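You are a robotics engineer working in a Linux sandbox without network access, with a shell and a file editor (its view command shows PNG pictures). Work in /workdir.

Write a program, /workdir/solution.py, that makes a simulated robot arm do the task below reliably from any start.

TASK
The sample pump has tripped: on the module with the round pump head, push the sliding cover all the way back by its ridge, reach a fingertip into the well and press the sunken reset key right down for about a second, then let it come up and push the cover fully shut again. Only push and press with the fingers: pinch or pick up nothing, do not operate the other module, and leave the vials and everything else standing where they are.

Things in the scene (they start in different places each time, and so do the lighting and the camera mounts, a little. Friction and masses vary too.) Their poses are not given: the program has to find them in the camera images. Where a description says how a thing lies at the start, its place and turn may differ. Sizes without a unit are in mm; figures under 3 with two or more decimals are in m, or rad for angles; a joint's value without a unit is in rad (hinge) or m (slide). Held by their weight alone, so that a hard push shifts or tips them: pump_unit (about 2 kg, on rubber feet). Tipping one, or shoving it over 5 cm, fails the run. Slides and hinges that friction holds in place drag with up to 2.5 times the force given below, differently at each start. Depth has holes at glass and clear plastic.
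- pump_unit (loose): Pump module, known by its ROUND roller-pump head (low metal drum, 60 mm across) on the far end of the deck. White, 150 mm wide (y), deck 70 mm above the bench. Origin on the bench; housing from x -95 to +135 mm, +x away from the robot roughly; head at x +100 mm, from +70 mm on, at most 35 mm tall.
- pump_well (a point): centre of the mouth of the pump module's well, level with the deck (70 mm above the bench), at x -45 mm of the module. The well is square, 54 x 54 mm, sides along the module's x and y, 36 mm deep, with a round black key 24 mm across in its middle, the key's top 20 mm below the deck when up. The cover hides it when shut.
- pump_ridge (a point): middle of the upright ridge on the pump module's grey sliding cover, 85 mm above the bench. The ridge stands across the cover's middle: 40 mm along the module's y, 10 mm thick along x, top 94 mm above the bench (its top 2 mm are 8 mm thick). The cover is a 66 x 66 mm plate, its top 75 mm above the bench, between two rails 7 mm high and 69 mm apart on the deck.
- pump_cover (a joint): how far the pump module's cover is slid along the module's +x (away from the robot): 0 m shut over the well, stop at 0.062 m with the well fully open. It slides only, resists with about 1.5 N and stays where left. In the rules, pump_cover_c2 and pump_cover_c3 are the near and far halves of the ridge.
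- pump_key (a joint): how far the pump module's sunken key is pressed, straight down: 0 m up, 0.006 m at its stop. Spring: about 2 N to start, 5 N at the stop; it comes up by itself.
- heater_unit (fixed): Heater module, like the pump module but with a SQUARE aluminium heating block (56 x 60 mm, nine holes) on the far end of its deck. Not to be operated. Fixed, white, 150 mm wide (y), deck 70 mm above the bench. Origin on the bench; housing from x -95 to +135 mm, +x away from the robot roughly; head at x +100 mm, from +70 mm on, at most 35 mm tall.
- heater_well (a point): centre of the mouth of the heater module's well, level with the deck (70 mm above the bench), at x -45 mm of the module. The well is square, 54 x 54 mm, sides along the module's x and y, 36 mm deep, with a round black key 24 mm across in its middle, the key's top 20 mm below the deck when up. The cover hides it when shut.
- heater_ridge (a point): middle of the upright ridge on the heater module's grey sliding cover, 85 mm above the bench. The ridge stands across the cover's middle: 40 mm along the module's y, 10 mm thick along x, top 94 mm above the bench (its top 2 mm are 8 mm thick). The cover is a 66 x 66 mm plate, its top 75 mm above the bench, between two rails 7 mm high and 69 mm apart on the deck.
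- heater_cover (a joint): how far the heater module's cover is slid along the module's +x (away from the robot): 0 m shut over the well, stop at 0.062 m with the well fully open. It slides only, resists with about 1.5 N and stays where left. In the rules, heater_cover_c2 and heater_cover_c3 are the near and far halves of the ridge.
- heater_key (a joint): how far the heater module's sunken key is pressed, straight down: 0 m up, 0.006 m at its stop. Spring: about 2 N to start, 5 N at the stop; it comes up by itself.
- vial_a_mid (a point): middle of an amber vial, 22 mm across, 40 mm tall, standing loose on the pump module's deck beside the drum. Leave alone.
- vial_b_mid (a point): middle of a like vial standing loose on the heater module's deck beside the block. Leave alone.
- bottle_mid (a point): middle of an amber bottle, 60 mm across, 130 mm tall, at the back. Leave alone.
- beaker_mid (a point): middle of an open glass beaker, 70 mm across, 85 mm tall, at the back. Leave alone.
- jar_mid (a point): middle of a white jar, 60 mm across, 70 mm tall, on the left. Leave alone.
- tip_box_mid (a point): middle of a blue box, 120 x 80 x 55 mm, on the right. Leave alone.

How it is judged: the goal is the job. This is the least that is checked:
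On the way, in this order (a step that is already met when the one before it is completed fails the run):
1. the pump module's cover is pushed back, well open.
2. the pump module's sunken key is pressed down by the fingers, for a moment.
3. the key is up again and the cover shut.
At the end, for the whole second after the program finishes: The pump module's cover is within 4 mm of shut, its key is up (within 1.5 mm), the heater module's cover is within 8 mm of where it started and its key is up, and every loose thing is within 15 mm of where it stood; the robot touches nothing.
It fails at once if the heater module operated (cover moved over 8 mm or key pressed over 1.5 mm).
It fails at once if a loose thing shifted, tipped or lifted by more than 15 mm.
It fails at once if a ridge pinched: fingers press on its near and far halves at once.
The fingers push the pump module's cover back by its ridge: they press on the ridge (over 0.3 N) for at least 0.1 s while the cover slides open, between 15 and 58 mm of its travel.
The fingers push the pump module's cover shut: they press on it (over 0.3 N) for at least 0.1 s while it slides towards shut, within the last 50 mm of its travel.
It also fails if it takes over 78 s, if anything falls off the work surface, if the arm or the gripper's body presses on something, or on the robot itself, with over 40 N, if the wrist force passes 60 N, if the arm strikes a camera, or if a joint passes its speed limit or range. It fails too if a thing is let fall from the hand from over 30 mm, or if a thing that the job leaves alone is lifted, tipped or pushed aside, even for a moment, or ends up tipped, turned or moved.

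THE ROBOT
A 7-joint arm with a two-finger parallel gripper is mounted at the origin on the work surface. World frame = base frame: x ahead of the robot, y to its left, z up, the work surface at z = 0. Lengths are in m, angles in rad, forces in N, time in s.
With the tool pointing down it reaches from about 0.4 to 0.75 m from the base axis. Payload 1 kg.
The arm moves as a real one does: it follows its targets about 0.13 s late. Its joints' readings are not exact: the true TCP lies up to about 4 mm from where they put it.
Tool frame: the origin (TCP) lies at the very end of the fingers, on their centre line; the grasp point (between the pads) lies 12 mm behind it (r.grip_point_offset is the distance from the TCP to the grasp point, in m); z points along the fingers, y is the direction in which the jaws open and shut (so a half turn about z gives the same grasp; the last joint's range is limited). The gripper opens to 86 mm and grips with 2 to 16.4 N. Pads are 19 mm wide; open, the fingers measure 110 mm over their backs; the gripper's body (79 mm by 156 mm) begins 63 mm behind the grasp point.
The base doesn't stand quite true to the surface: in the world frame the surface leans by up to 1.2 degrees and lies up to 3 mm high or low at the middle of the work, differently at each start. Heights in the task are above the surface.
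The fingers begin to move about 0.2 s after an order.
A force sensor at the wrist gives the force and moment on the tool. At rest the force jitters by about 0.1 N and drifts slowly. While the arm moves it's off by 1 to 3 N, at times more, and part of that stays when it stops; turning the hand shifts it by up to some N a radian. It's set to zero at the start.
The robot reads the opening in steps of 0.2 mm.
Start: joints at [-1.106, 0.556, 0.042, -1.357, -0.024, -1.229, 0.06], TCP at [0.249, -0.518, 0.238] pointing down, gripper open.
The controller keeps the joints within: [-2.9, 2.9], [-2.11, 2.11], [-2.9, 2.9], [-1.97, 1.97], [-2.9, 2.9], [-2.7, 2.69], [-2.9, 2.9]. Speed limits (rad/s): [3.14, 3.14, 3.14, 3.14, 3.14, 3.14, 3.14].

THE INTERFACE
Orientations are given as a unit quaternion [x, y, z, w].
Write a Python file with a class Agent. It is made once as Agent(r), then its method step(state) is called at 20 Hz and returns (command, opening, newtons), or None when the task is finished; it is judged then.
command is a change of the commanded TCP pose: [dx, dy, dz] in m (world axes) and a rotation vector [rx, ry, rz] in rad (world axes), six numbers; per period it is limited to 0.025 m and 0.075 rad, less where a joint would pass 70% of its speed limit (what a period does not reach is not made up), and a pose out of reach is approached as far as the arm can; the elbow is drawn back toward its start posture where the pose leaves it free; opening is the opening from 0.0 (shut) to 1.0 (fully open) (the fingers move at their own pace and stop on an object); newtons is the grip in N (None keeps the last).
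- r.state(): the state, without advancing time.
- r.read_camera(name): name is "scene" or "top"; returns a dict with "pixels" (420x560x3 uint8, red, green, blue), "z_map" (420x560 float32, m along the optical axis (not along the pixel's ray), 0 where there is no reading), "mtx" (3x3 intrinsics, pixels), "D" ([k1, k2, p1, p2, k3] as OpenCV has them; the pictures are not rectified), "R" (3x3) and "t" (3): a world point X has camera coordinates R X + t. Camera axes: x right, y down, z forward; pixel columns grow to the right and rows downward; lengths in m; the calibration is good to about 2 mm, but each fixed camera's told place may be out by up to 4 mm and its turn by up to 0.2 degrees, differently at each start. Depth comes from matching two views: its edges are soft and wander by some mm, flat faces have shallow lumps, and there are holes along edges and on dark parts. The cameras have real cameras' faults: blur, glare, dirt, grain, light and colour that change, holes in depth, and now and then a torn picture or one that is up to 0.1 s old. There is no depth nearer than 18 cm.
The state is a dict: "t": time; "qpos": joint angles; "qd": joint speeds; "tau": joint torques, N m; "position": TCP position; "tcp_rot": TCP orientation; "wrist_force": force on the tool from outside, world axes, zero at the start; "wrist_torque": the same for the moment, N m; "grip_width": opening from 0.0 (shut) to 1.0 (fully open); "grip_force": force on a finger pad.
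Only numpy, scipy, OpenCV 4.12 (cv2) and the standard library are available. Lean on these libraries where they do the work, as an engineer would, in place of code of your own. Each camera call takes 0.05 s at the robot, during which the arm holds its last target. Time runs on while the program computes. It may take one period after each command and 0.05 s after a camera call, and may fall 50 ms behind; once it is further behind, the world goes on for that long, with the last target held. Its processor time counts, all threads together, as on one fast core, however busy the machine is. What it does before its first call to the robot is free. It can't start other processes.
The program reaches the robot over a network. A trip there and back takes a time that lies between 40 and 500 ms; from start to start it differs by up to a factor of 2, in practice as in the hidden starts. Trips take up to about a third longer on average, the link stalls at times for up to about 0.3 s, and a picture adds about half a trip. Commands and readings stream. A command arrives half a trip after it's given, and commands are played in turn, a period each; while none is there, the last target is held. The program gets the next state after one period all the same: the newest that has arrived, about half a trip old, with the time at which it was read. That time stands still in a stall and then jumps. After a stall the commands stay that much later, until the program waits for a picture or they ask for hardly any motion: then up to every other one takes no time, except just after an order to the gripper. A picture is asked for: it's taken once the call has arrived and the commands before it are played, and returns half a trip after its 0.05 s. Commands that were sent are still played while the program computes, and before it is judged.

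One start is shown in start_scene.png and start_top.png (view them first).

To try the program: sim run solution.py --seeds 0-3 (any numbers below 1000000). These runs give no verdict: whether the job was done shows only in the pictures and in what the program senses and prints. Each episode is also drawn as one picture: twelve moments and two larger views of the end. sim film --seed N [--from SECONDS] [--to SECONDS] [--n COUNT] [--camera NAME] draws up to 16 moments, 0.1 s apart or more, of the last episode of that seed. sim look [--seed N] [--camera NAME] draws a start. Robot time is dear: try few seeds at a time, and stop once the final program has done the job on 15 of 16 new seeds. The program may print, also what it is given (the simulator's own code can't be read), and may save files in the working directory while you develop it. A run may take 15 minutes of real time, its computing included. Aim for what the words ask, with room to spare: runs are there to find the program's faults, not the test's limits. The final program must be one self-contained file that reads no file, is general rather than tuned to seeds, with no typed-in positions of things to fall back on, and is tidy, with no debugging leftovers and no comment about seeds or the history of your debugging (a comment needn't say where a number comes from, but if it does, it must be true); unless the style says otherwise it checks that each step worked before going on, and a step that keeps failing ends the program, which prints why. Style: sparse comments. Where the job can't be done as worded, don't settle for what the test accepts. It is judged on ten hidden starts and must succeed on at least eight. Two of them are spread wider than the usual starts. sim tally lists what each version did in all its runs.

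View /workdir/start_scene.png

View /workdir/start_top.png

```bash
cd /workdir; ls -la; sim --help; sim run --help; sim look --help; sim film --help; python3 -c "import matplotlib; print('mpl')"; nproc
```

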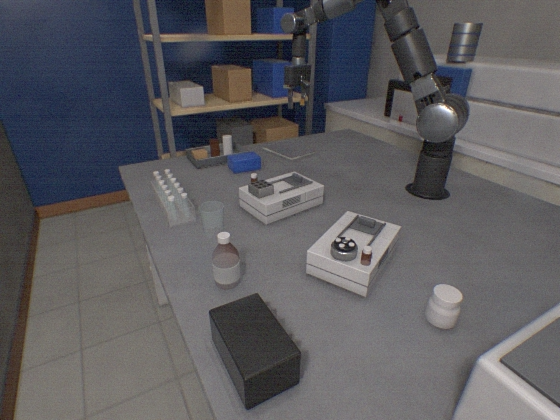

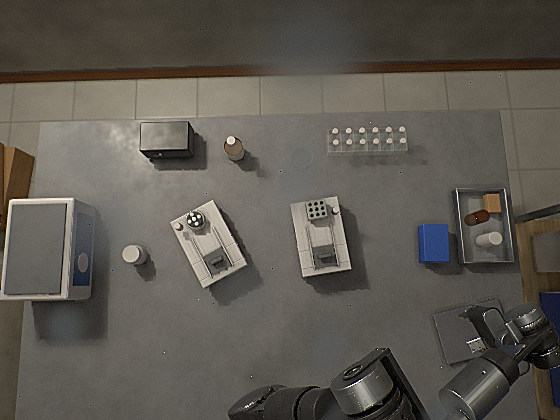

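```text
total 748
drwxr-xr-x  3 agent agent   4096 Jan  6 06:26 .
drwxr-xr-x 23 root  root    4096 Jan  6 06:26 ..
drwxr-xr-x  2 agent agent   4096 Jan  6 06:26 pics
-rw-r--r--  1 agent agent 389682 Jan  1  1970 start_scene.png
-rw-r--r--  1 agent agent 360139 Jan  1  1970 start_top.png
usage: sim [-h] {run,look,film,tally} ...

positional arguments:
  {run,look,film,tally}

options:
  -h, --help            show this help message and exit
usage: sim run [-h] [--seeds SEEDS] [--film] program

positional arguments:
  program

options:
  -h, --help     show this help message and exit
  --seeds SEEDS
  --film
usage: sim look [-h] [--seed SEED] [--camera CAMERA]

options:
  -h, --help       show this help message and exit
  --seed SEED
  --camera CAMERA
usage: sim film [-h] [--seed SEED] [--from START] [--to STOP] [--n N]
                [--camera CAMERA]

options:
  -h, --help       show this help message and exit
  --seed SEED
  --from START
  --to STOP
  --n N
  --camera CAMERA
4
Traceback (most recent call last):
  File "<string>", line 1, in <module>
    import matplotlib; print('mpl')
    ^^^^^^^^^^^^^^^^^
ModuleNotFoundError: No module named 'matplotlib'
```

```bash
cd /workdir; mkdir -p data; cat > grab.py <<'E'
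import numpy as np, pickle, time, os
class Agent:
    def __init__(s, r):
        s.r=r; s.n=0
    def step(s, st):
        print({k:np.round(v,4) for k,v in st.items()}, s.r.grip_point_offset, [a for a in dir(s.r) if a[0]!='_'])
        fr={'top':[], 'scene':[]}
        for i in range(4):
            for c in fr:
                fr[c].append(s.r.read_camera(c)); print(c, s.r.state()['t'])
        n=len(os.listdir('data'))
        pickle.dump(fr, open('data/g%02d.pkl'%n,'wb')); print('saved',n)
        return None
E
time sim run grab.py --seeds 0-5; ls data pics
```

```text
seed 0: ran (4.68 s)
  peaks (forces smoothed over 0.04 s; joint_speed as a share of its limit): {'wrist_N': 0.11, 'joint_speed': 0.0}
  printed:
    {'t': np.float64(0.0), 'qpos': array([-1.1063,  0.5559,  0.0436, -1.3571, -0.0216, -1.2295,  0.0603]), 'qd': array([-0.0086, -0.0017, -0.0061,  0.0012, -0.0013,  0.003 ,  0.0004]), 'tau': array([-2.20000e-01, -3.98457e+01, -1.76140e+00,  1.26545e+01,
           -6.37900e-01,  1.92000e-02,  1.10000e-02]), 'position': array([ 0.2502, -0.5176,  0.2382]), 'tcp_rot': array([ 8.466e-01, -5.322e-01,  5.000e-04, -1.300e-03]), 'wrist_force': array([0., 0., 0.]), 'wrist_torque': array([-0.0015, -0.001 , -0.0022]), 'grip_force': np.float64(0.0), 'grip_width': np.float64(0.9997)} 0.0115 ['Unreachable', 'grip_point_offset', 'read_camera', 'state']
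    top 0.2667
    scene 0.7167
    top 1.1417
    scene 1.575
    top 1.95
    scene 2.425
    top 2.8333
    scene 3.2417
    saved 3
seed 1: ran (3.6 s)
  peaks (forces smoothed over 0.04 s; joint_speed as a share of its limit): {'wrist_N': 1.48, 'joint_speed': 0.01}
  printed:
    {'t': np.float64(0.0), 'qpos': array([-1.1068,  0.5669,  0.0437, -1.3664, -0.0214, -1.2295,  0.0603]), 'qd': array([-0.0033,  0.012 ,  0.0056, -0.0067,  0.0042,  0.0015,  0.0016]), 'tau': array([ 4.05300e-01, -2.97181e+01, -1.57770e+00,  8.99100e+00,
           -5.84400e-01, -8.16000e-02,  1.10000e-02]), 'position': array([ 0.2479, -0.5137,  0.2289]), 'tcp_rot': array([ 0.8465, -0.5323, -0.0082, -0.0065]), 'wrist_force': array([0., 0., 0.]), 'wrist_torque': array([ 0.0022, -0.005 ,  0.0015]), 'grip_force': np.float64(0.0), 'grip_width': np.float64(0.9997)} 0.0115 ['Unreachable', 'grip_point_offset', 'read_camera', 'state']
    top 0.2083
    scene 0.4333
    top 0.7
    scene 1.0417
    top 1.3333
    scene 1.625
    top 1.9
    scene 2.225
    saved 2
seed 2: ran (3.63 s)
  peaks (forces smoothed over 0.04 s; joint_speed as a share of its limit): {'wrist_N': 1.55, 'joint_speed': 0.01}
  printed:
    {'t': np.float64(0.0), 'qpos': array([-1.1061,  0.5669,  0.044 , -1.3664, -0.0212, -1.2295,  0.0603]), 'qd': array([-0.0018,  0.0133,  0.0025, -0.0107,  0.0031, -0.0003, -0.0001]), 'tau': array([-4.59400e-01, -2.96099e+01, -1.80250e+00,  9.00120e+00,
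           -6.36900e-01, -1.75000e-02, -1.70000e-03]), 'position': array([ 0.2485, -0.5135,  0.2288]), 'tcp_rot': array([ 0.8467, -0.5319, -0.0081, -0.0066]), 'wrist_force': array([0., 0., 0.]), 'wrist_torque': array([ 0.0006,  0.0029, -0.0016]), 'grip_force': np.float64(0.0), 'grip_width': np.float64(0.9997)} 0.0115 ['Unreachable', 'grip_point_offset', 'read_camera', 'state']
    top 0.2583
    scene 0.5333
    top 0.8083
    scene 1.125
    top 1.3917
    scene 1.6833
    top 1.9833
    scene 2.2333
    saved 1
seed 3: ran (4.49 s)
  peaks (forces smoothed over 0.04 s; joint_speed as a share of its limit): {'wrist_N': 0.14, 'joint_speed': 0.0}
  printed:
    {'t': np.float64(0.0), 'qpos': array([-1.106 ,  0.5559,  0.0438, -1.3654, -0.0215, -1.2293,  0.0603]), 'qd': array([-0.0065,  0.0008, -0.0048, -0.0015, -0.0027, -0.0023,  0.0002]), 'tau': array([-6.62900e-01, -4.01877e+01, -1.92900e+00,  8.98640e+00,
           -6.58100e-01, -1.64000e-02,  1.34000e-02]), 'position': array([ 0.2488, -0.5144,  0.2355]), 'tcp_rot': array([ 0.8468, -0.5319, -0.003 , -0.0033]), 'wrist_force': array([0., 0., 0.]), 'wrist_torque': array([-0.0015, -0.002 , -0.0031]), 'grip_force': np.float64(0.0), 'grip_width': np.float64(0.9997)} 0.0115 ['Unreachable', 'grip_point_offset', 'read_camera', 'state']
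    top 0.2833
    scene 0.625
    top 1.0417
    scene 1.475
    top 1.8417
    scene 2.2333
    top 2.65
    scene 3.0917
    saved 0
seed 4: ran (4.4 s)
  peaks (forces smoothed over 0.04 s; joint_speed as a share of its limit): {'wrist_N': 0.2, 'joint_speed': 0.0}
  printed:
    {'t': np.float64(0.0), 'qpos': array([-1.1068,  0.5559,  0.0434, -1.3655, -0.0217, -1.2293,  0.0603]), 'qd': array([-0.0044, -0.0015, -0.0034,  0.0006, -0.001 , -0.0021,  0.0002]), 'tau': array([ 3.42800e-01, -4.00577e+01, -1.61220e+00,  9.04220e+00,
           -6.06400e-01, -5.68000e-02, -4.30000e-03]), 'position': array([ 0.2481, -0.5147,  0.2355]), 'tcp_rot': array([ 0.8465, -0.5324, -0.0032, -0.0031]), 'wrist_force': array([0., 0., 0.]), 'wrist_torque': array([ 0.0057, -0.0041,  0.0062]), 'grip_force': np.float64(0.0), 'grip_width': np.float64(0.9997)} 0.0115 ['Unreachable', 'grip_point_offset', 'read_camera', 'state']
    top 0.2917
    scene 0.7333
    top 1.0917
    scene 1.4667
    top 1.825
    scene 2.2417
    top 2.6167
    scene 3.0
    saved 5
seed 5: ran (3.83 s)
  peaks (forces smoothed over 0.04 s; joint_speed as a share of its limit): {'wrist_N': 0.12, 'joint_speed': 0.0}
  printed:
    {'t': np.float64(0.0), 'qpos': array([-1.1062,  0.5559,  0.0436, -1.3656, -0.0216, -1.2294,  0.0603]), 'qd': array([-0.0071, -0.0029, -0.0025, -0.0003, -0.0019, -0.0038, -0.0011]), 'tau': array([-3.33800e-01, -3.96751e+01, -1.77480e+00,  9.10310e+00,
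           -6.47000e-01, -4.75000e-02,  1.61000e-02]), 'position': array([ 0.2486, -0.5144,  0.2354]), 'tcp_rot': array([ 0.8467, -0.532 , -0.0032, -0.0033]), 'wrist_force': array([0., 0., 0.]), 'wrist_torque': array([-0.0005,  0.0013,  0.0021]), 'grip_force': np.float64(0.0), 'grip_width': np.float64(0.9997)} 0.0115 ['Unreachable', 'grip_point_offset', 'read_camera', 'state']
    top 0.4167
    scene 0.6833
    top 0.9583
    scene 1.25
    top 1.4917
    scene 1.8083
    top 2.0833
    scene 2.45
    saved 4
6 run
data:
g00.pkl
g01.pkl
g02.pkl
g03.pkl
g04.pkl
g05.pkl

pics:

real	0m54.395s
user	0m0.060s
sys	0m0.035s
```

```bash
cd /workdir; cat > viz.py <<'E'
import pickle, numpy as np, cv2
np.set_printoptions(precision=4, suppress=True)
def cloud(f):
    h,w=f['z_map'].shape
    uv=np.stack(np.meshgrid(np.arange(w),np.arange(h)),-1).reshape(-1,1,2).astype(np.float32)
    n=cv2.undistortPoints(uv,np.array(f['mtx']),np.array(f['D'])).reshape(h,w,2)
    z=f['z_map']; P=np.dstack([n*z[...,None],z])
    return (P-f['t'])@np.array(f['R'])
for i in range(6):
    fr=pickle.load(open('data/g%02d.pkl'%i,'rb'))
    rows=[]
    for c in ['top','scene']:
        f=fr[c][0]
        if i<2: print(c,f['mtx'],f['D'],f['R'],-np.array(f['R']).T@f['t'])
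        Z=cloud(f)[...,2]
        hm=cv2.applyColorMap(np.clip((Z+.02)/.14*255,0,255).astype(np.uint8),cv2.COLORMAP_TURBO); hm[f['z_map']==0]=0
        sl=np.s_[160:320,140:400] if c=='top' else np.s_[150:310,190:450]
        rows.append(np.hstack([cv2.resize(x[sl],None,fx=3.5,fy=3.5,interpolation=cv2.INTER_CUBIC) for x in (f['pixels'][...,::-1],hm)]))
    cv2.imwrite('pics/v%d.png'%i,np.vstack(rows))
E
python3 viz.py
```

View /workdir/pics/v0.png

View /workdir/pics/v1.png

```text
top [[403.4275   0.     281.775 ]
 [  0.     403.2992 209.2258]
 [  0.       0.       1.    ]] [ 0.0076 -0.0499 -0.0001 -0.0005  0.0331] [[ 0.0232 -0.9997 -0.0118]
 [-0.9826 -0.0206 -0.1848]
 [ 0.1845  0.0159 -0.9827]] [ 0.3595 -0.0244  1.3103]
scene [[342.3963   0.     277.0238]
 [  0.     341.8975 207.4262]
 [  0.       0.       1.    ]] [-0.0538  0.0624  0.0001  0.0006 -0.0206] [[-0.8789  0.4766 -0.0211]
 [ 0.2562  0.4343 -0.8636]
 [-0.4024 -0.7644 -0.5037]] [0.9989 0.7083 0.551 ]
top [[403.4275   0.     281.775 ]
 [  0.     403.2992 209.2258]
 [  0.       0.       1.    ]] [ 0.0076 -0.0499 -0.0001 -0.0005  0.0331] [[ 0.0122 -0.9998  0.0128]
 [-0.9808 -0.0145 -0.1946]
 [ 0.1948 -0.0102 -0.9808]] [ 0.3666 -0.019   1.3169]
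scene [[342.3963   0.     277.0238]
 [  0.     341.8975 207.4262]
 [  0.       0.       1.    ]] [-0.0538  0.0624  0.0001  0.0006 -0.0206] [[-0.8793  0.4759 -0.0198]
 [ 0.2506  0.4268 -0.869 ]
 [-0.405  -0.7691 -0.4945]] [1.0086 0.7212 0.5503]
```

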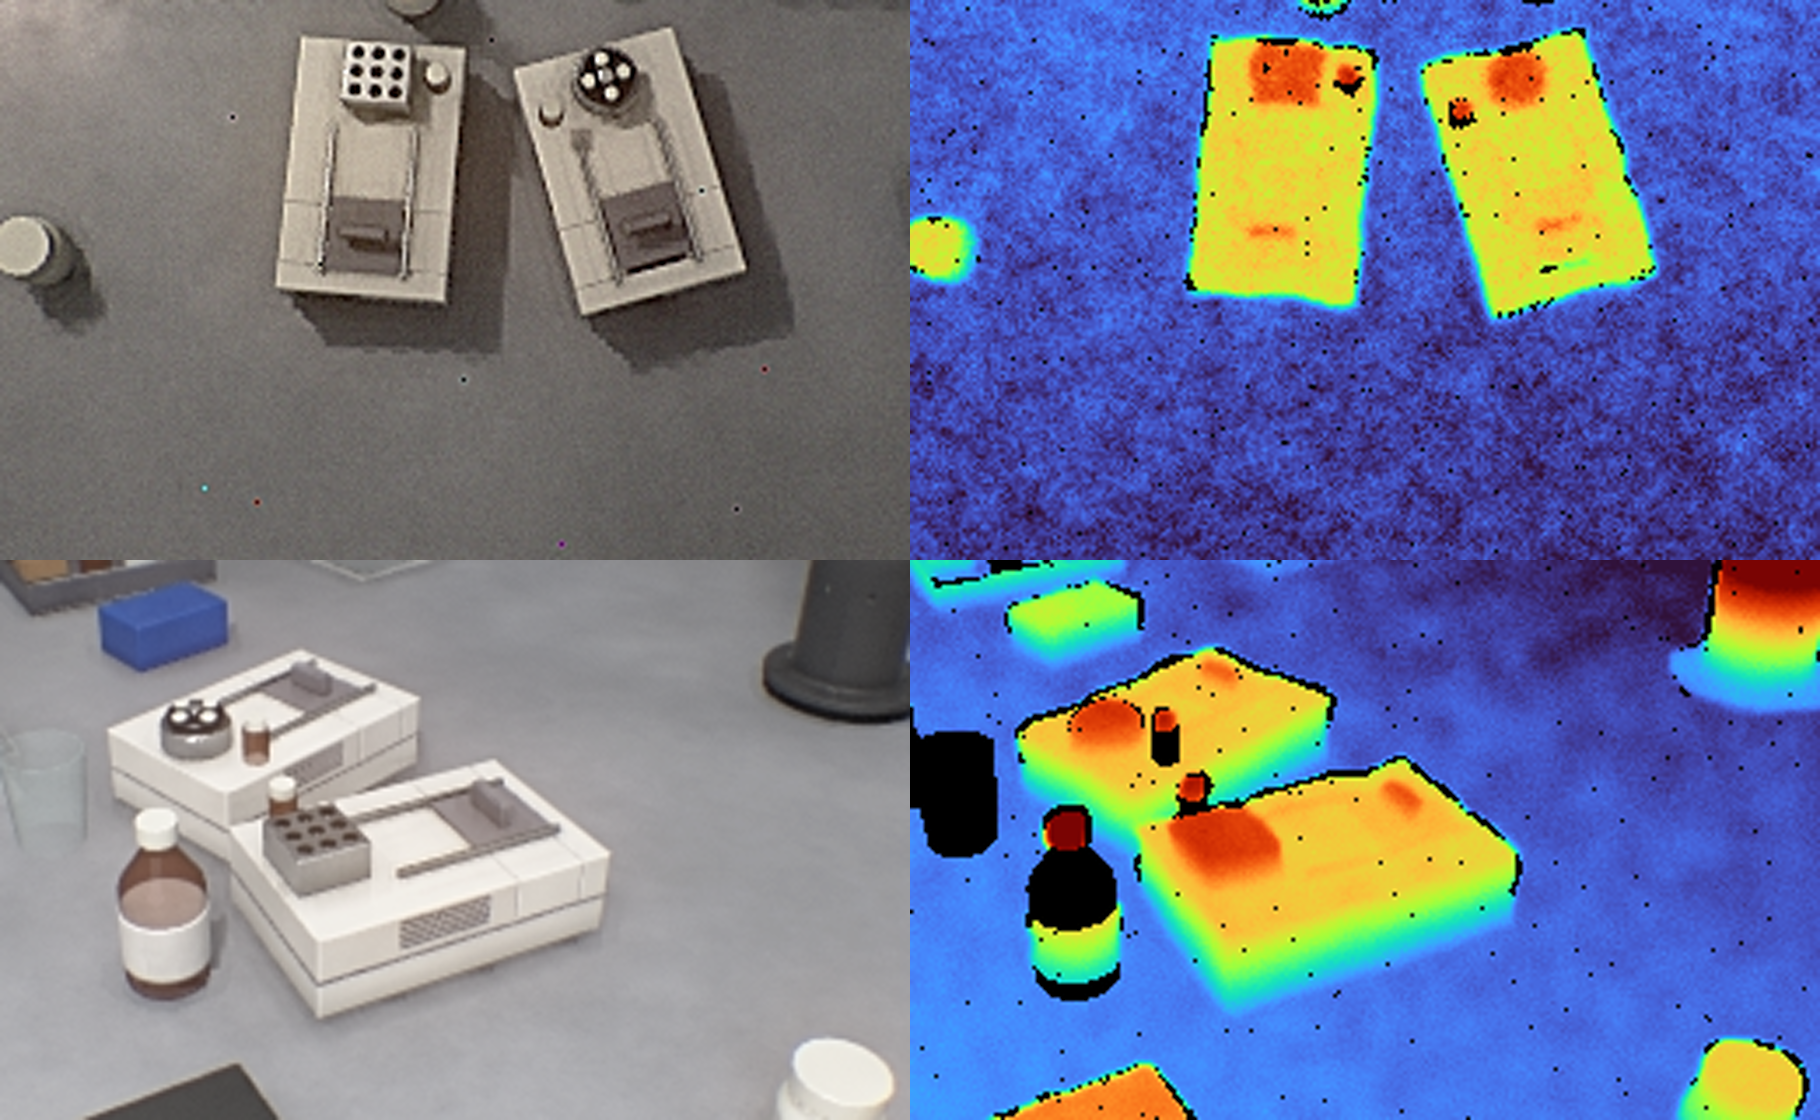

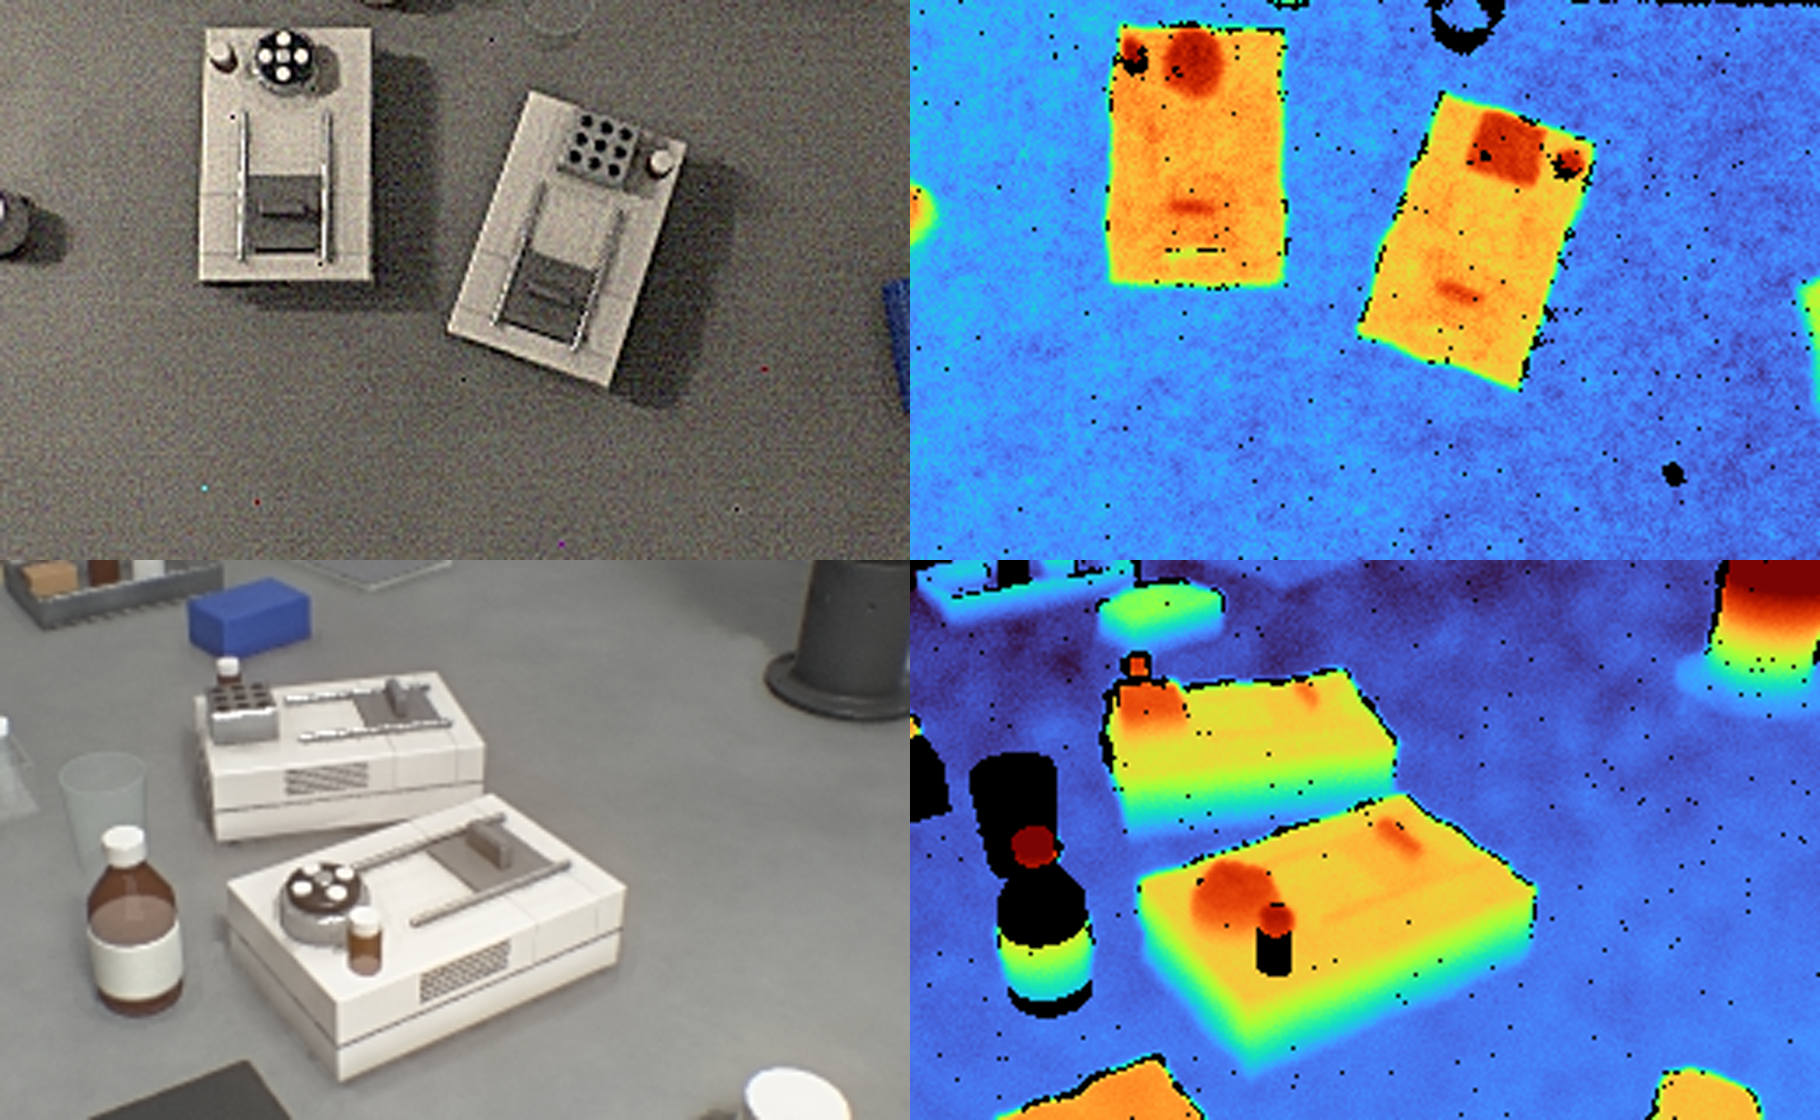

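```bash
cd /workdir; python3 -c "
import cv2,numpy as np
cv2.imwrite('pics/a.png',np.vstack([cv2.imread('pics/v%d.png'%i)[:560] for i in (2,3,4,5)]))
import pickle
fr=pickle.load(open('data/g03.pkl','rb'))
cv2.imwrite('pics/b.png',np.hstack([cv2.resize(np.mean([f['pixels'][...,::-1] for f in fr['scene']],0)[0:130,250:350],None,fx=7,fy=7,interpolation=cv2.INTER_CUBIC),cv2.resize(np.mean([f['pixels'][...,::-1] for f in fr['top']],0)[280:410,440:560],None,fx=7,fy=7,interpolation=cv2.INTER_CUBIC)]))
"
```

View /workdir/pics/a.png

View /workdir/pics/b.png

```text
[ WARN:0@0.995] global loadsave.cpp:1063 imwrite_ Unsupported depth image for selected encoder is fallbacked to CV_8U.
```

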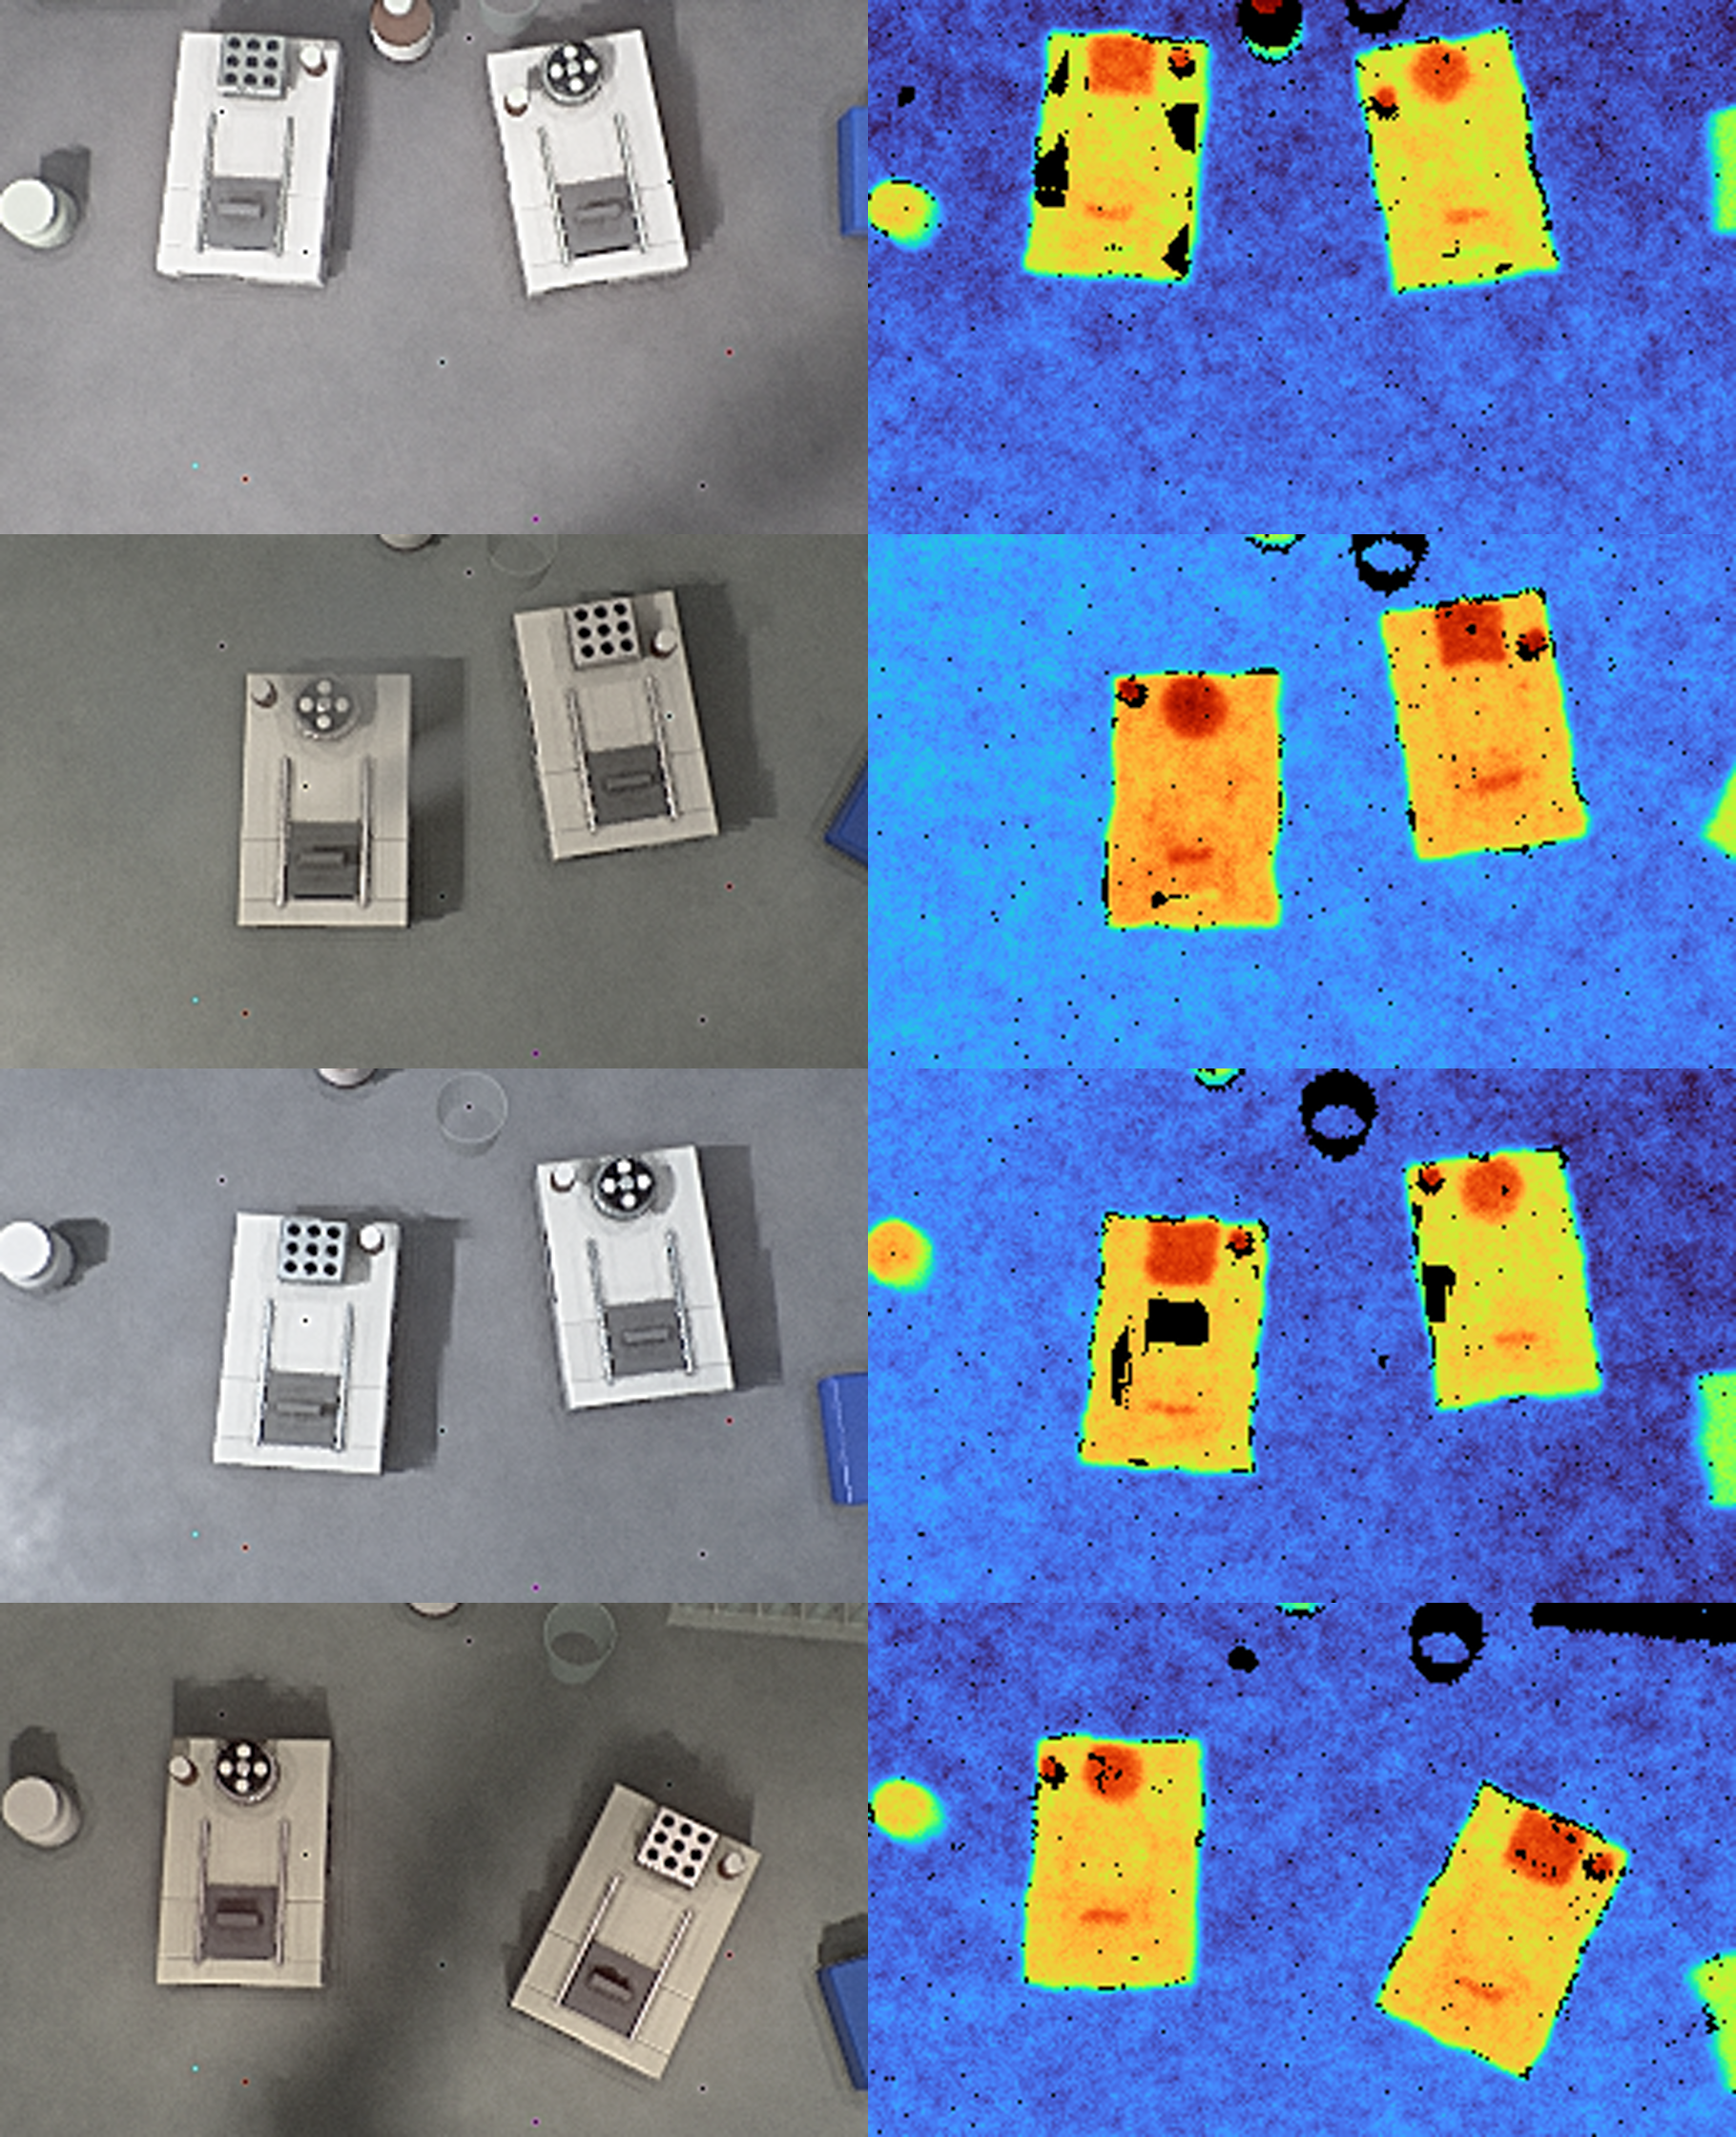

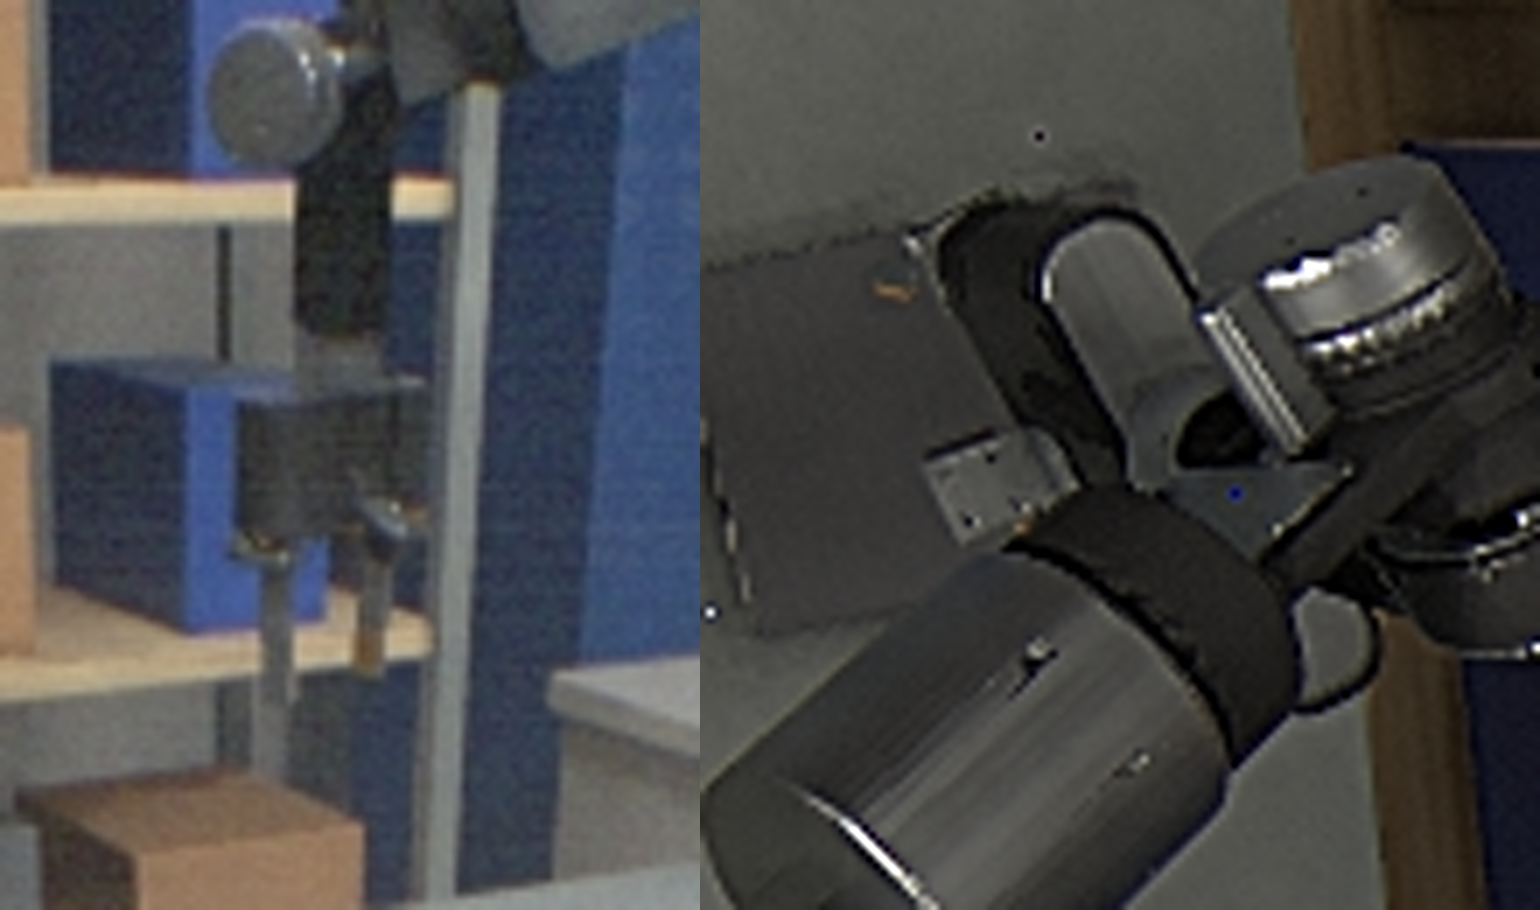

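```bash
cd /workdir; cat > perc.py <<'E'
import cv2
import numpy as np
from scipy import ndimage, optimize
from scipy.spatial.transform import Rotation

# Module geometry in the module's frame; heights are above the bench.
HOUSING_X = (-0.095, 0.135)
HALF_WIDTH = 0.075
DECK_Z = 0.070
HEAD_X = 0.100
HEAD_Z = 0.098
WELL_X = -0.045
COVER_Z = 0.075
COVER_HALF = 0.033
COVER_TRAVEL = 0.062
RIDGE_HALF = 0.005
RAIL_Y = 0.0375


class Failure(Exception):
    pass


class Frame:
    """A frame standing on the bench plane z = a x + b y + c."""

    def __init__(self, plane, x, y, yaw):
        self.plane, self.pose = plane, np.array([x, y, yaw])
        up = np.array([-plane[0], -plane[1], 1.0])
        up /= np.linalg.norm(up)
        ahead = np.array([np.cos(yaw), np.sin(yaw), 0.0])
        ahead[2] = plane[:2] @ ahead[:2]
        ahead /= np.linalg.norm(ahead)
        self.axes = np.column_stack([ahead, np.cross(up, ahead), up])
        self.origin = np.array([x, y, plane @ [x, y, 1.0]])

    def to_world(self, p):
        return np.asarray(p) @ self.axes.T + self.origin

    def to_local(self, p):
        return (np.asarray(p) - self.origin) @ self.axes

    def moved(self, dx, dy, dyaw):
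        x, y, _ = self.to_world([dx, dy, 0.0])
        return Frame(self.plane, x, y, self.pose[2] + dyaw)


def grid(xs, ys, z):
    x, y = np.meshgrid(xs, ys, indexing="ij")
    return np.dstack([x, y, np.full_like(x, z)])


class View:
    """The median of several pictures from one camera, with heights above the bench."""

    def __init__(self, shots, plane=None):
        self.K, self.D, self.R, self.t = (np.asarray(shots[0][k], float) for k in ("mtx", "D", "R", "t"))
        self.grey = np.median([cv2.cvtColor(s["pixels"], cv2.COLOR_RGB2GRAY) for s in shots], axis=0)
        depths = np.array([s["z_map"] for s in shots])
        depth = np.ma.median(np.ma.masked_less_equal(depths, 0), axis=0).filled(np.nan)
        rows, cols = np.indices(depth.shape, dtype=np.float32)
        rays = cv2.undistortPoints(np.dstack([cols, rows]).reshape(-1, 1, 2), self.K, self.D)
        rays = np.dstack([rays.reshape(*depth.shape, 2), np.ones(depth.shape)])
        points = (rays * depth[..., None] - self.t) @ self.R
        self.plane = fit_bench(points) if plane is None else plane
        self.height = points[..., 2] - points[..., :2] @ self.plane[:2] - self.plane[2]

    def sample(self, image, frame, local):
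        world = frame.to_world(local).reshape(-1, 3) @ self.R.T + self.t
        x, y = world[:, 0] / world[:, 2], world[:, 1] / world[:, 2]
        k1, k2, p1, p2, k3 = self.D
        r2 = x * x + y * y
        radial = 1 + r2 * (k1 + r2 * (k2 + r2 * k3))
        u = self.K[0, 0] * (x * radial + 2 * p1 * x * y + p2 * (r2 + 2 * x * x)) + self.K[0, 2]
        v = self.K[1, 1] * (y * radial + 2 * p2 * x * y + p1 * (r2 + 2 * y * y)) + self.K[1, 2]
        return ndimage.map_coordinates(image, [v, u], order=1, mode="nearest").reshape(local.shape[:-1])


def fit_bench(points):
    p = points[::3, ::3].reshape(-1, 3)
    p = p[(p[:, 0] > 0.2) & (p[:, 0] < 0.85) & (np.abs(p[:, 1]) < 0.45)]
    design = np.column_stack([p[:, :2], np.ones(len(p))])
    plane = np.zeros(3)
    for band in (0.03, 0.015, 0.008, 0.006):
        near = np.abs(p[:, 2] - design @ plane) < band
        if near.sum() < 500:
            raise Failure("the bench is not visible")
        plane = np.linalg.lstsq(design[near], p[near, 2], rcond=None)[0]
    return plane


def find_housings(view):
    """The two best matches of the deck's outline in the height map."""
    cell = 0.004
    xs, ys = np.arange(0.1, 1.0, cell), np.arange(-0.65, 0.65, cell)
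    bench = Frame(view.plane, 0.0, 0.0, 0.0)
    height = view.sample(view.height, bench, grid(xs, ys, DECK_Z))
    deck = np.where(np.isnan(height), 0, np.where((height > 0.05) & (height < 0.125), 1, -1)).astype(np.float32)
    span = np.arange(-42, 43) * cell
    gx, gy = np.meshgrid(span, span, indexing="ij")
    yaws = np.radians(np.arange(-75, 76, 3))
    scores = []
    for yaw in yaws:
        u, v = gx * np.cos(yaw) + gy * np.sin(yaw), gy * np.cos(yaw) - gx * np.sin(yaw)
        outside = np.maximum(np.abs(u - np.mean(HOUSING_X)) - np.ptp(HOUSING_X) / 2, np.abs(v) - HALF_WIDTH)
        inner, rim = outside < 0, (outside >= 0) & (outside < 0.016)
        kernel = 0.7 * inner / inner.sum() - 0.3 * rim / rim.sum()
        scores.append(cv2.filter2D(deck, -1, kernel.astype(np.float32), borderType=cv2.BORDER_CONSTANT))
    scores = np.array(scores)
    found = []
    for _ in range(2):
        k, i, j = np.unravel_index(np.argmax(scores), scores.shape)
        if DEBUG: print('score', scores[k, i, j])
        if scores[k, i, j] < 0.5:
            raise Failure("the two modules were not both found")
        found.append(Frame(view.plane, xs[i], ys[j], yaws[k]))
        scores[:, np.hypot(xs[:, None] - xs[i], ys - ys[j]) < 0.13] = -1
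    return found
DEBUG=True
E
cat > t1.py <<'E'
from perc import *
import pickle,glob,time
rows=[]
for fn in sorted(glob.glob('data/g*.pkl')):
    fr=pickle.load(open(fn,'rb')); t=time.process_time()
    v=View(fr['top']); ms=find_housings(v); print(fn,v.plane,View(fr['scene']).plane,[m.pose for m in ms],time.process_time()-t)
    col=[]
    for m in ms:
        g=grid(np.arange(.16,-.12,-.0007),np.arange(.1,-.1,-.0007),.072)
        im=v.sample(v.grey,m,g); col.append(np.clip(im/np.percentile(im,98)*240,0,255))
    rows.append(np.vstack(col))
cv2.imwrite('pics/a.png',np.hstack(rows).astype(np.uint8))
E
python3 t1.py
```

View /workdir/pics/a.png

```text
score 0.95058787
score 0.93099344
data/g00.pkl [ 0.02027456  0.00329272 -0.01839327] [ 0.0206802   0.00425758 -0.01341414] [array([ 0.584     , -0.126     ,  0.31415927]), array([ 0.576     ,  0.11      , -0.05235988])] 1.111497281
score 0.9274787
score 0.9251727
data/g01.pkl [0.00498214 0.01406812 0.00160732] [ 0.00266971  0.01642617 -0.00530204] [array([0.608     , 0.158     , 0.05235988]), array([ 0.54      , -0.09      , -0.31415927])] 0.9072577959999997
score 0.9414107
score 0.9301265
data/g02.pkl [-0.01912348  0.00143341  0.00524703] [-0.01643446 -0.00094936  0.00976569] [array([ 0.596     , -0.13      ,  0.15707963]), array([ 0.608     ,  0.194     , -0.10471976])] 0.9857568919999995
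score 0.94674337
score 0.9427483
data/g03.pkl [-0.00033227  0.01230511  0.00567962] [-0.00328622  0.01353739  0.00615801] [array([ 0.572     , -0.162     ,  0.15707963]), array([0.504, 0.102, 0.   ])] 0.9840313910000003
score 0.94978774
score 0.9345442
data/g04.pkl [-0.00049594  0.01720186 -0.00313619] [-0.00193495  0.01418794  0.00653951] [array([ 0.544     , -0.178     ,  0.10471976]), array([ 0.488     ,  0.13      , -0.10471976])] 0.9872253399999993
score 0.9423454
score 0.9412427
data/g05.pkl [-0.01250199 -0.00248852  0.00459856] [-0.01617815 -0.00387433  0.01676489] [array([0.492     , 0.194     , 0.05235988]), array([ 0.464     , -0.166     , -0.36651914])] 0.9684437420000007
```

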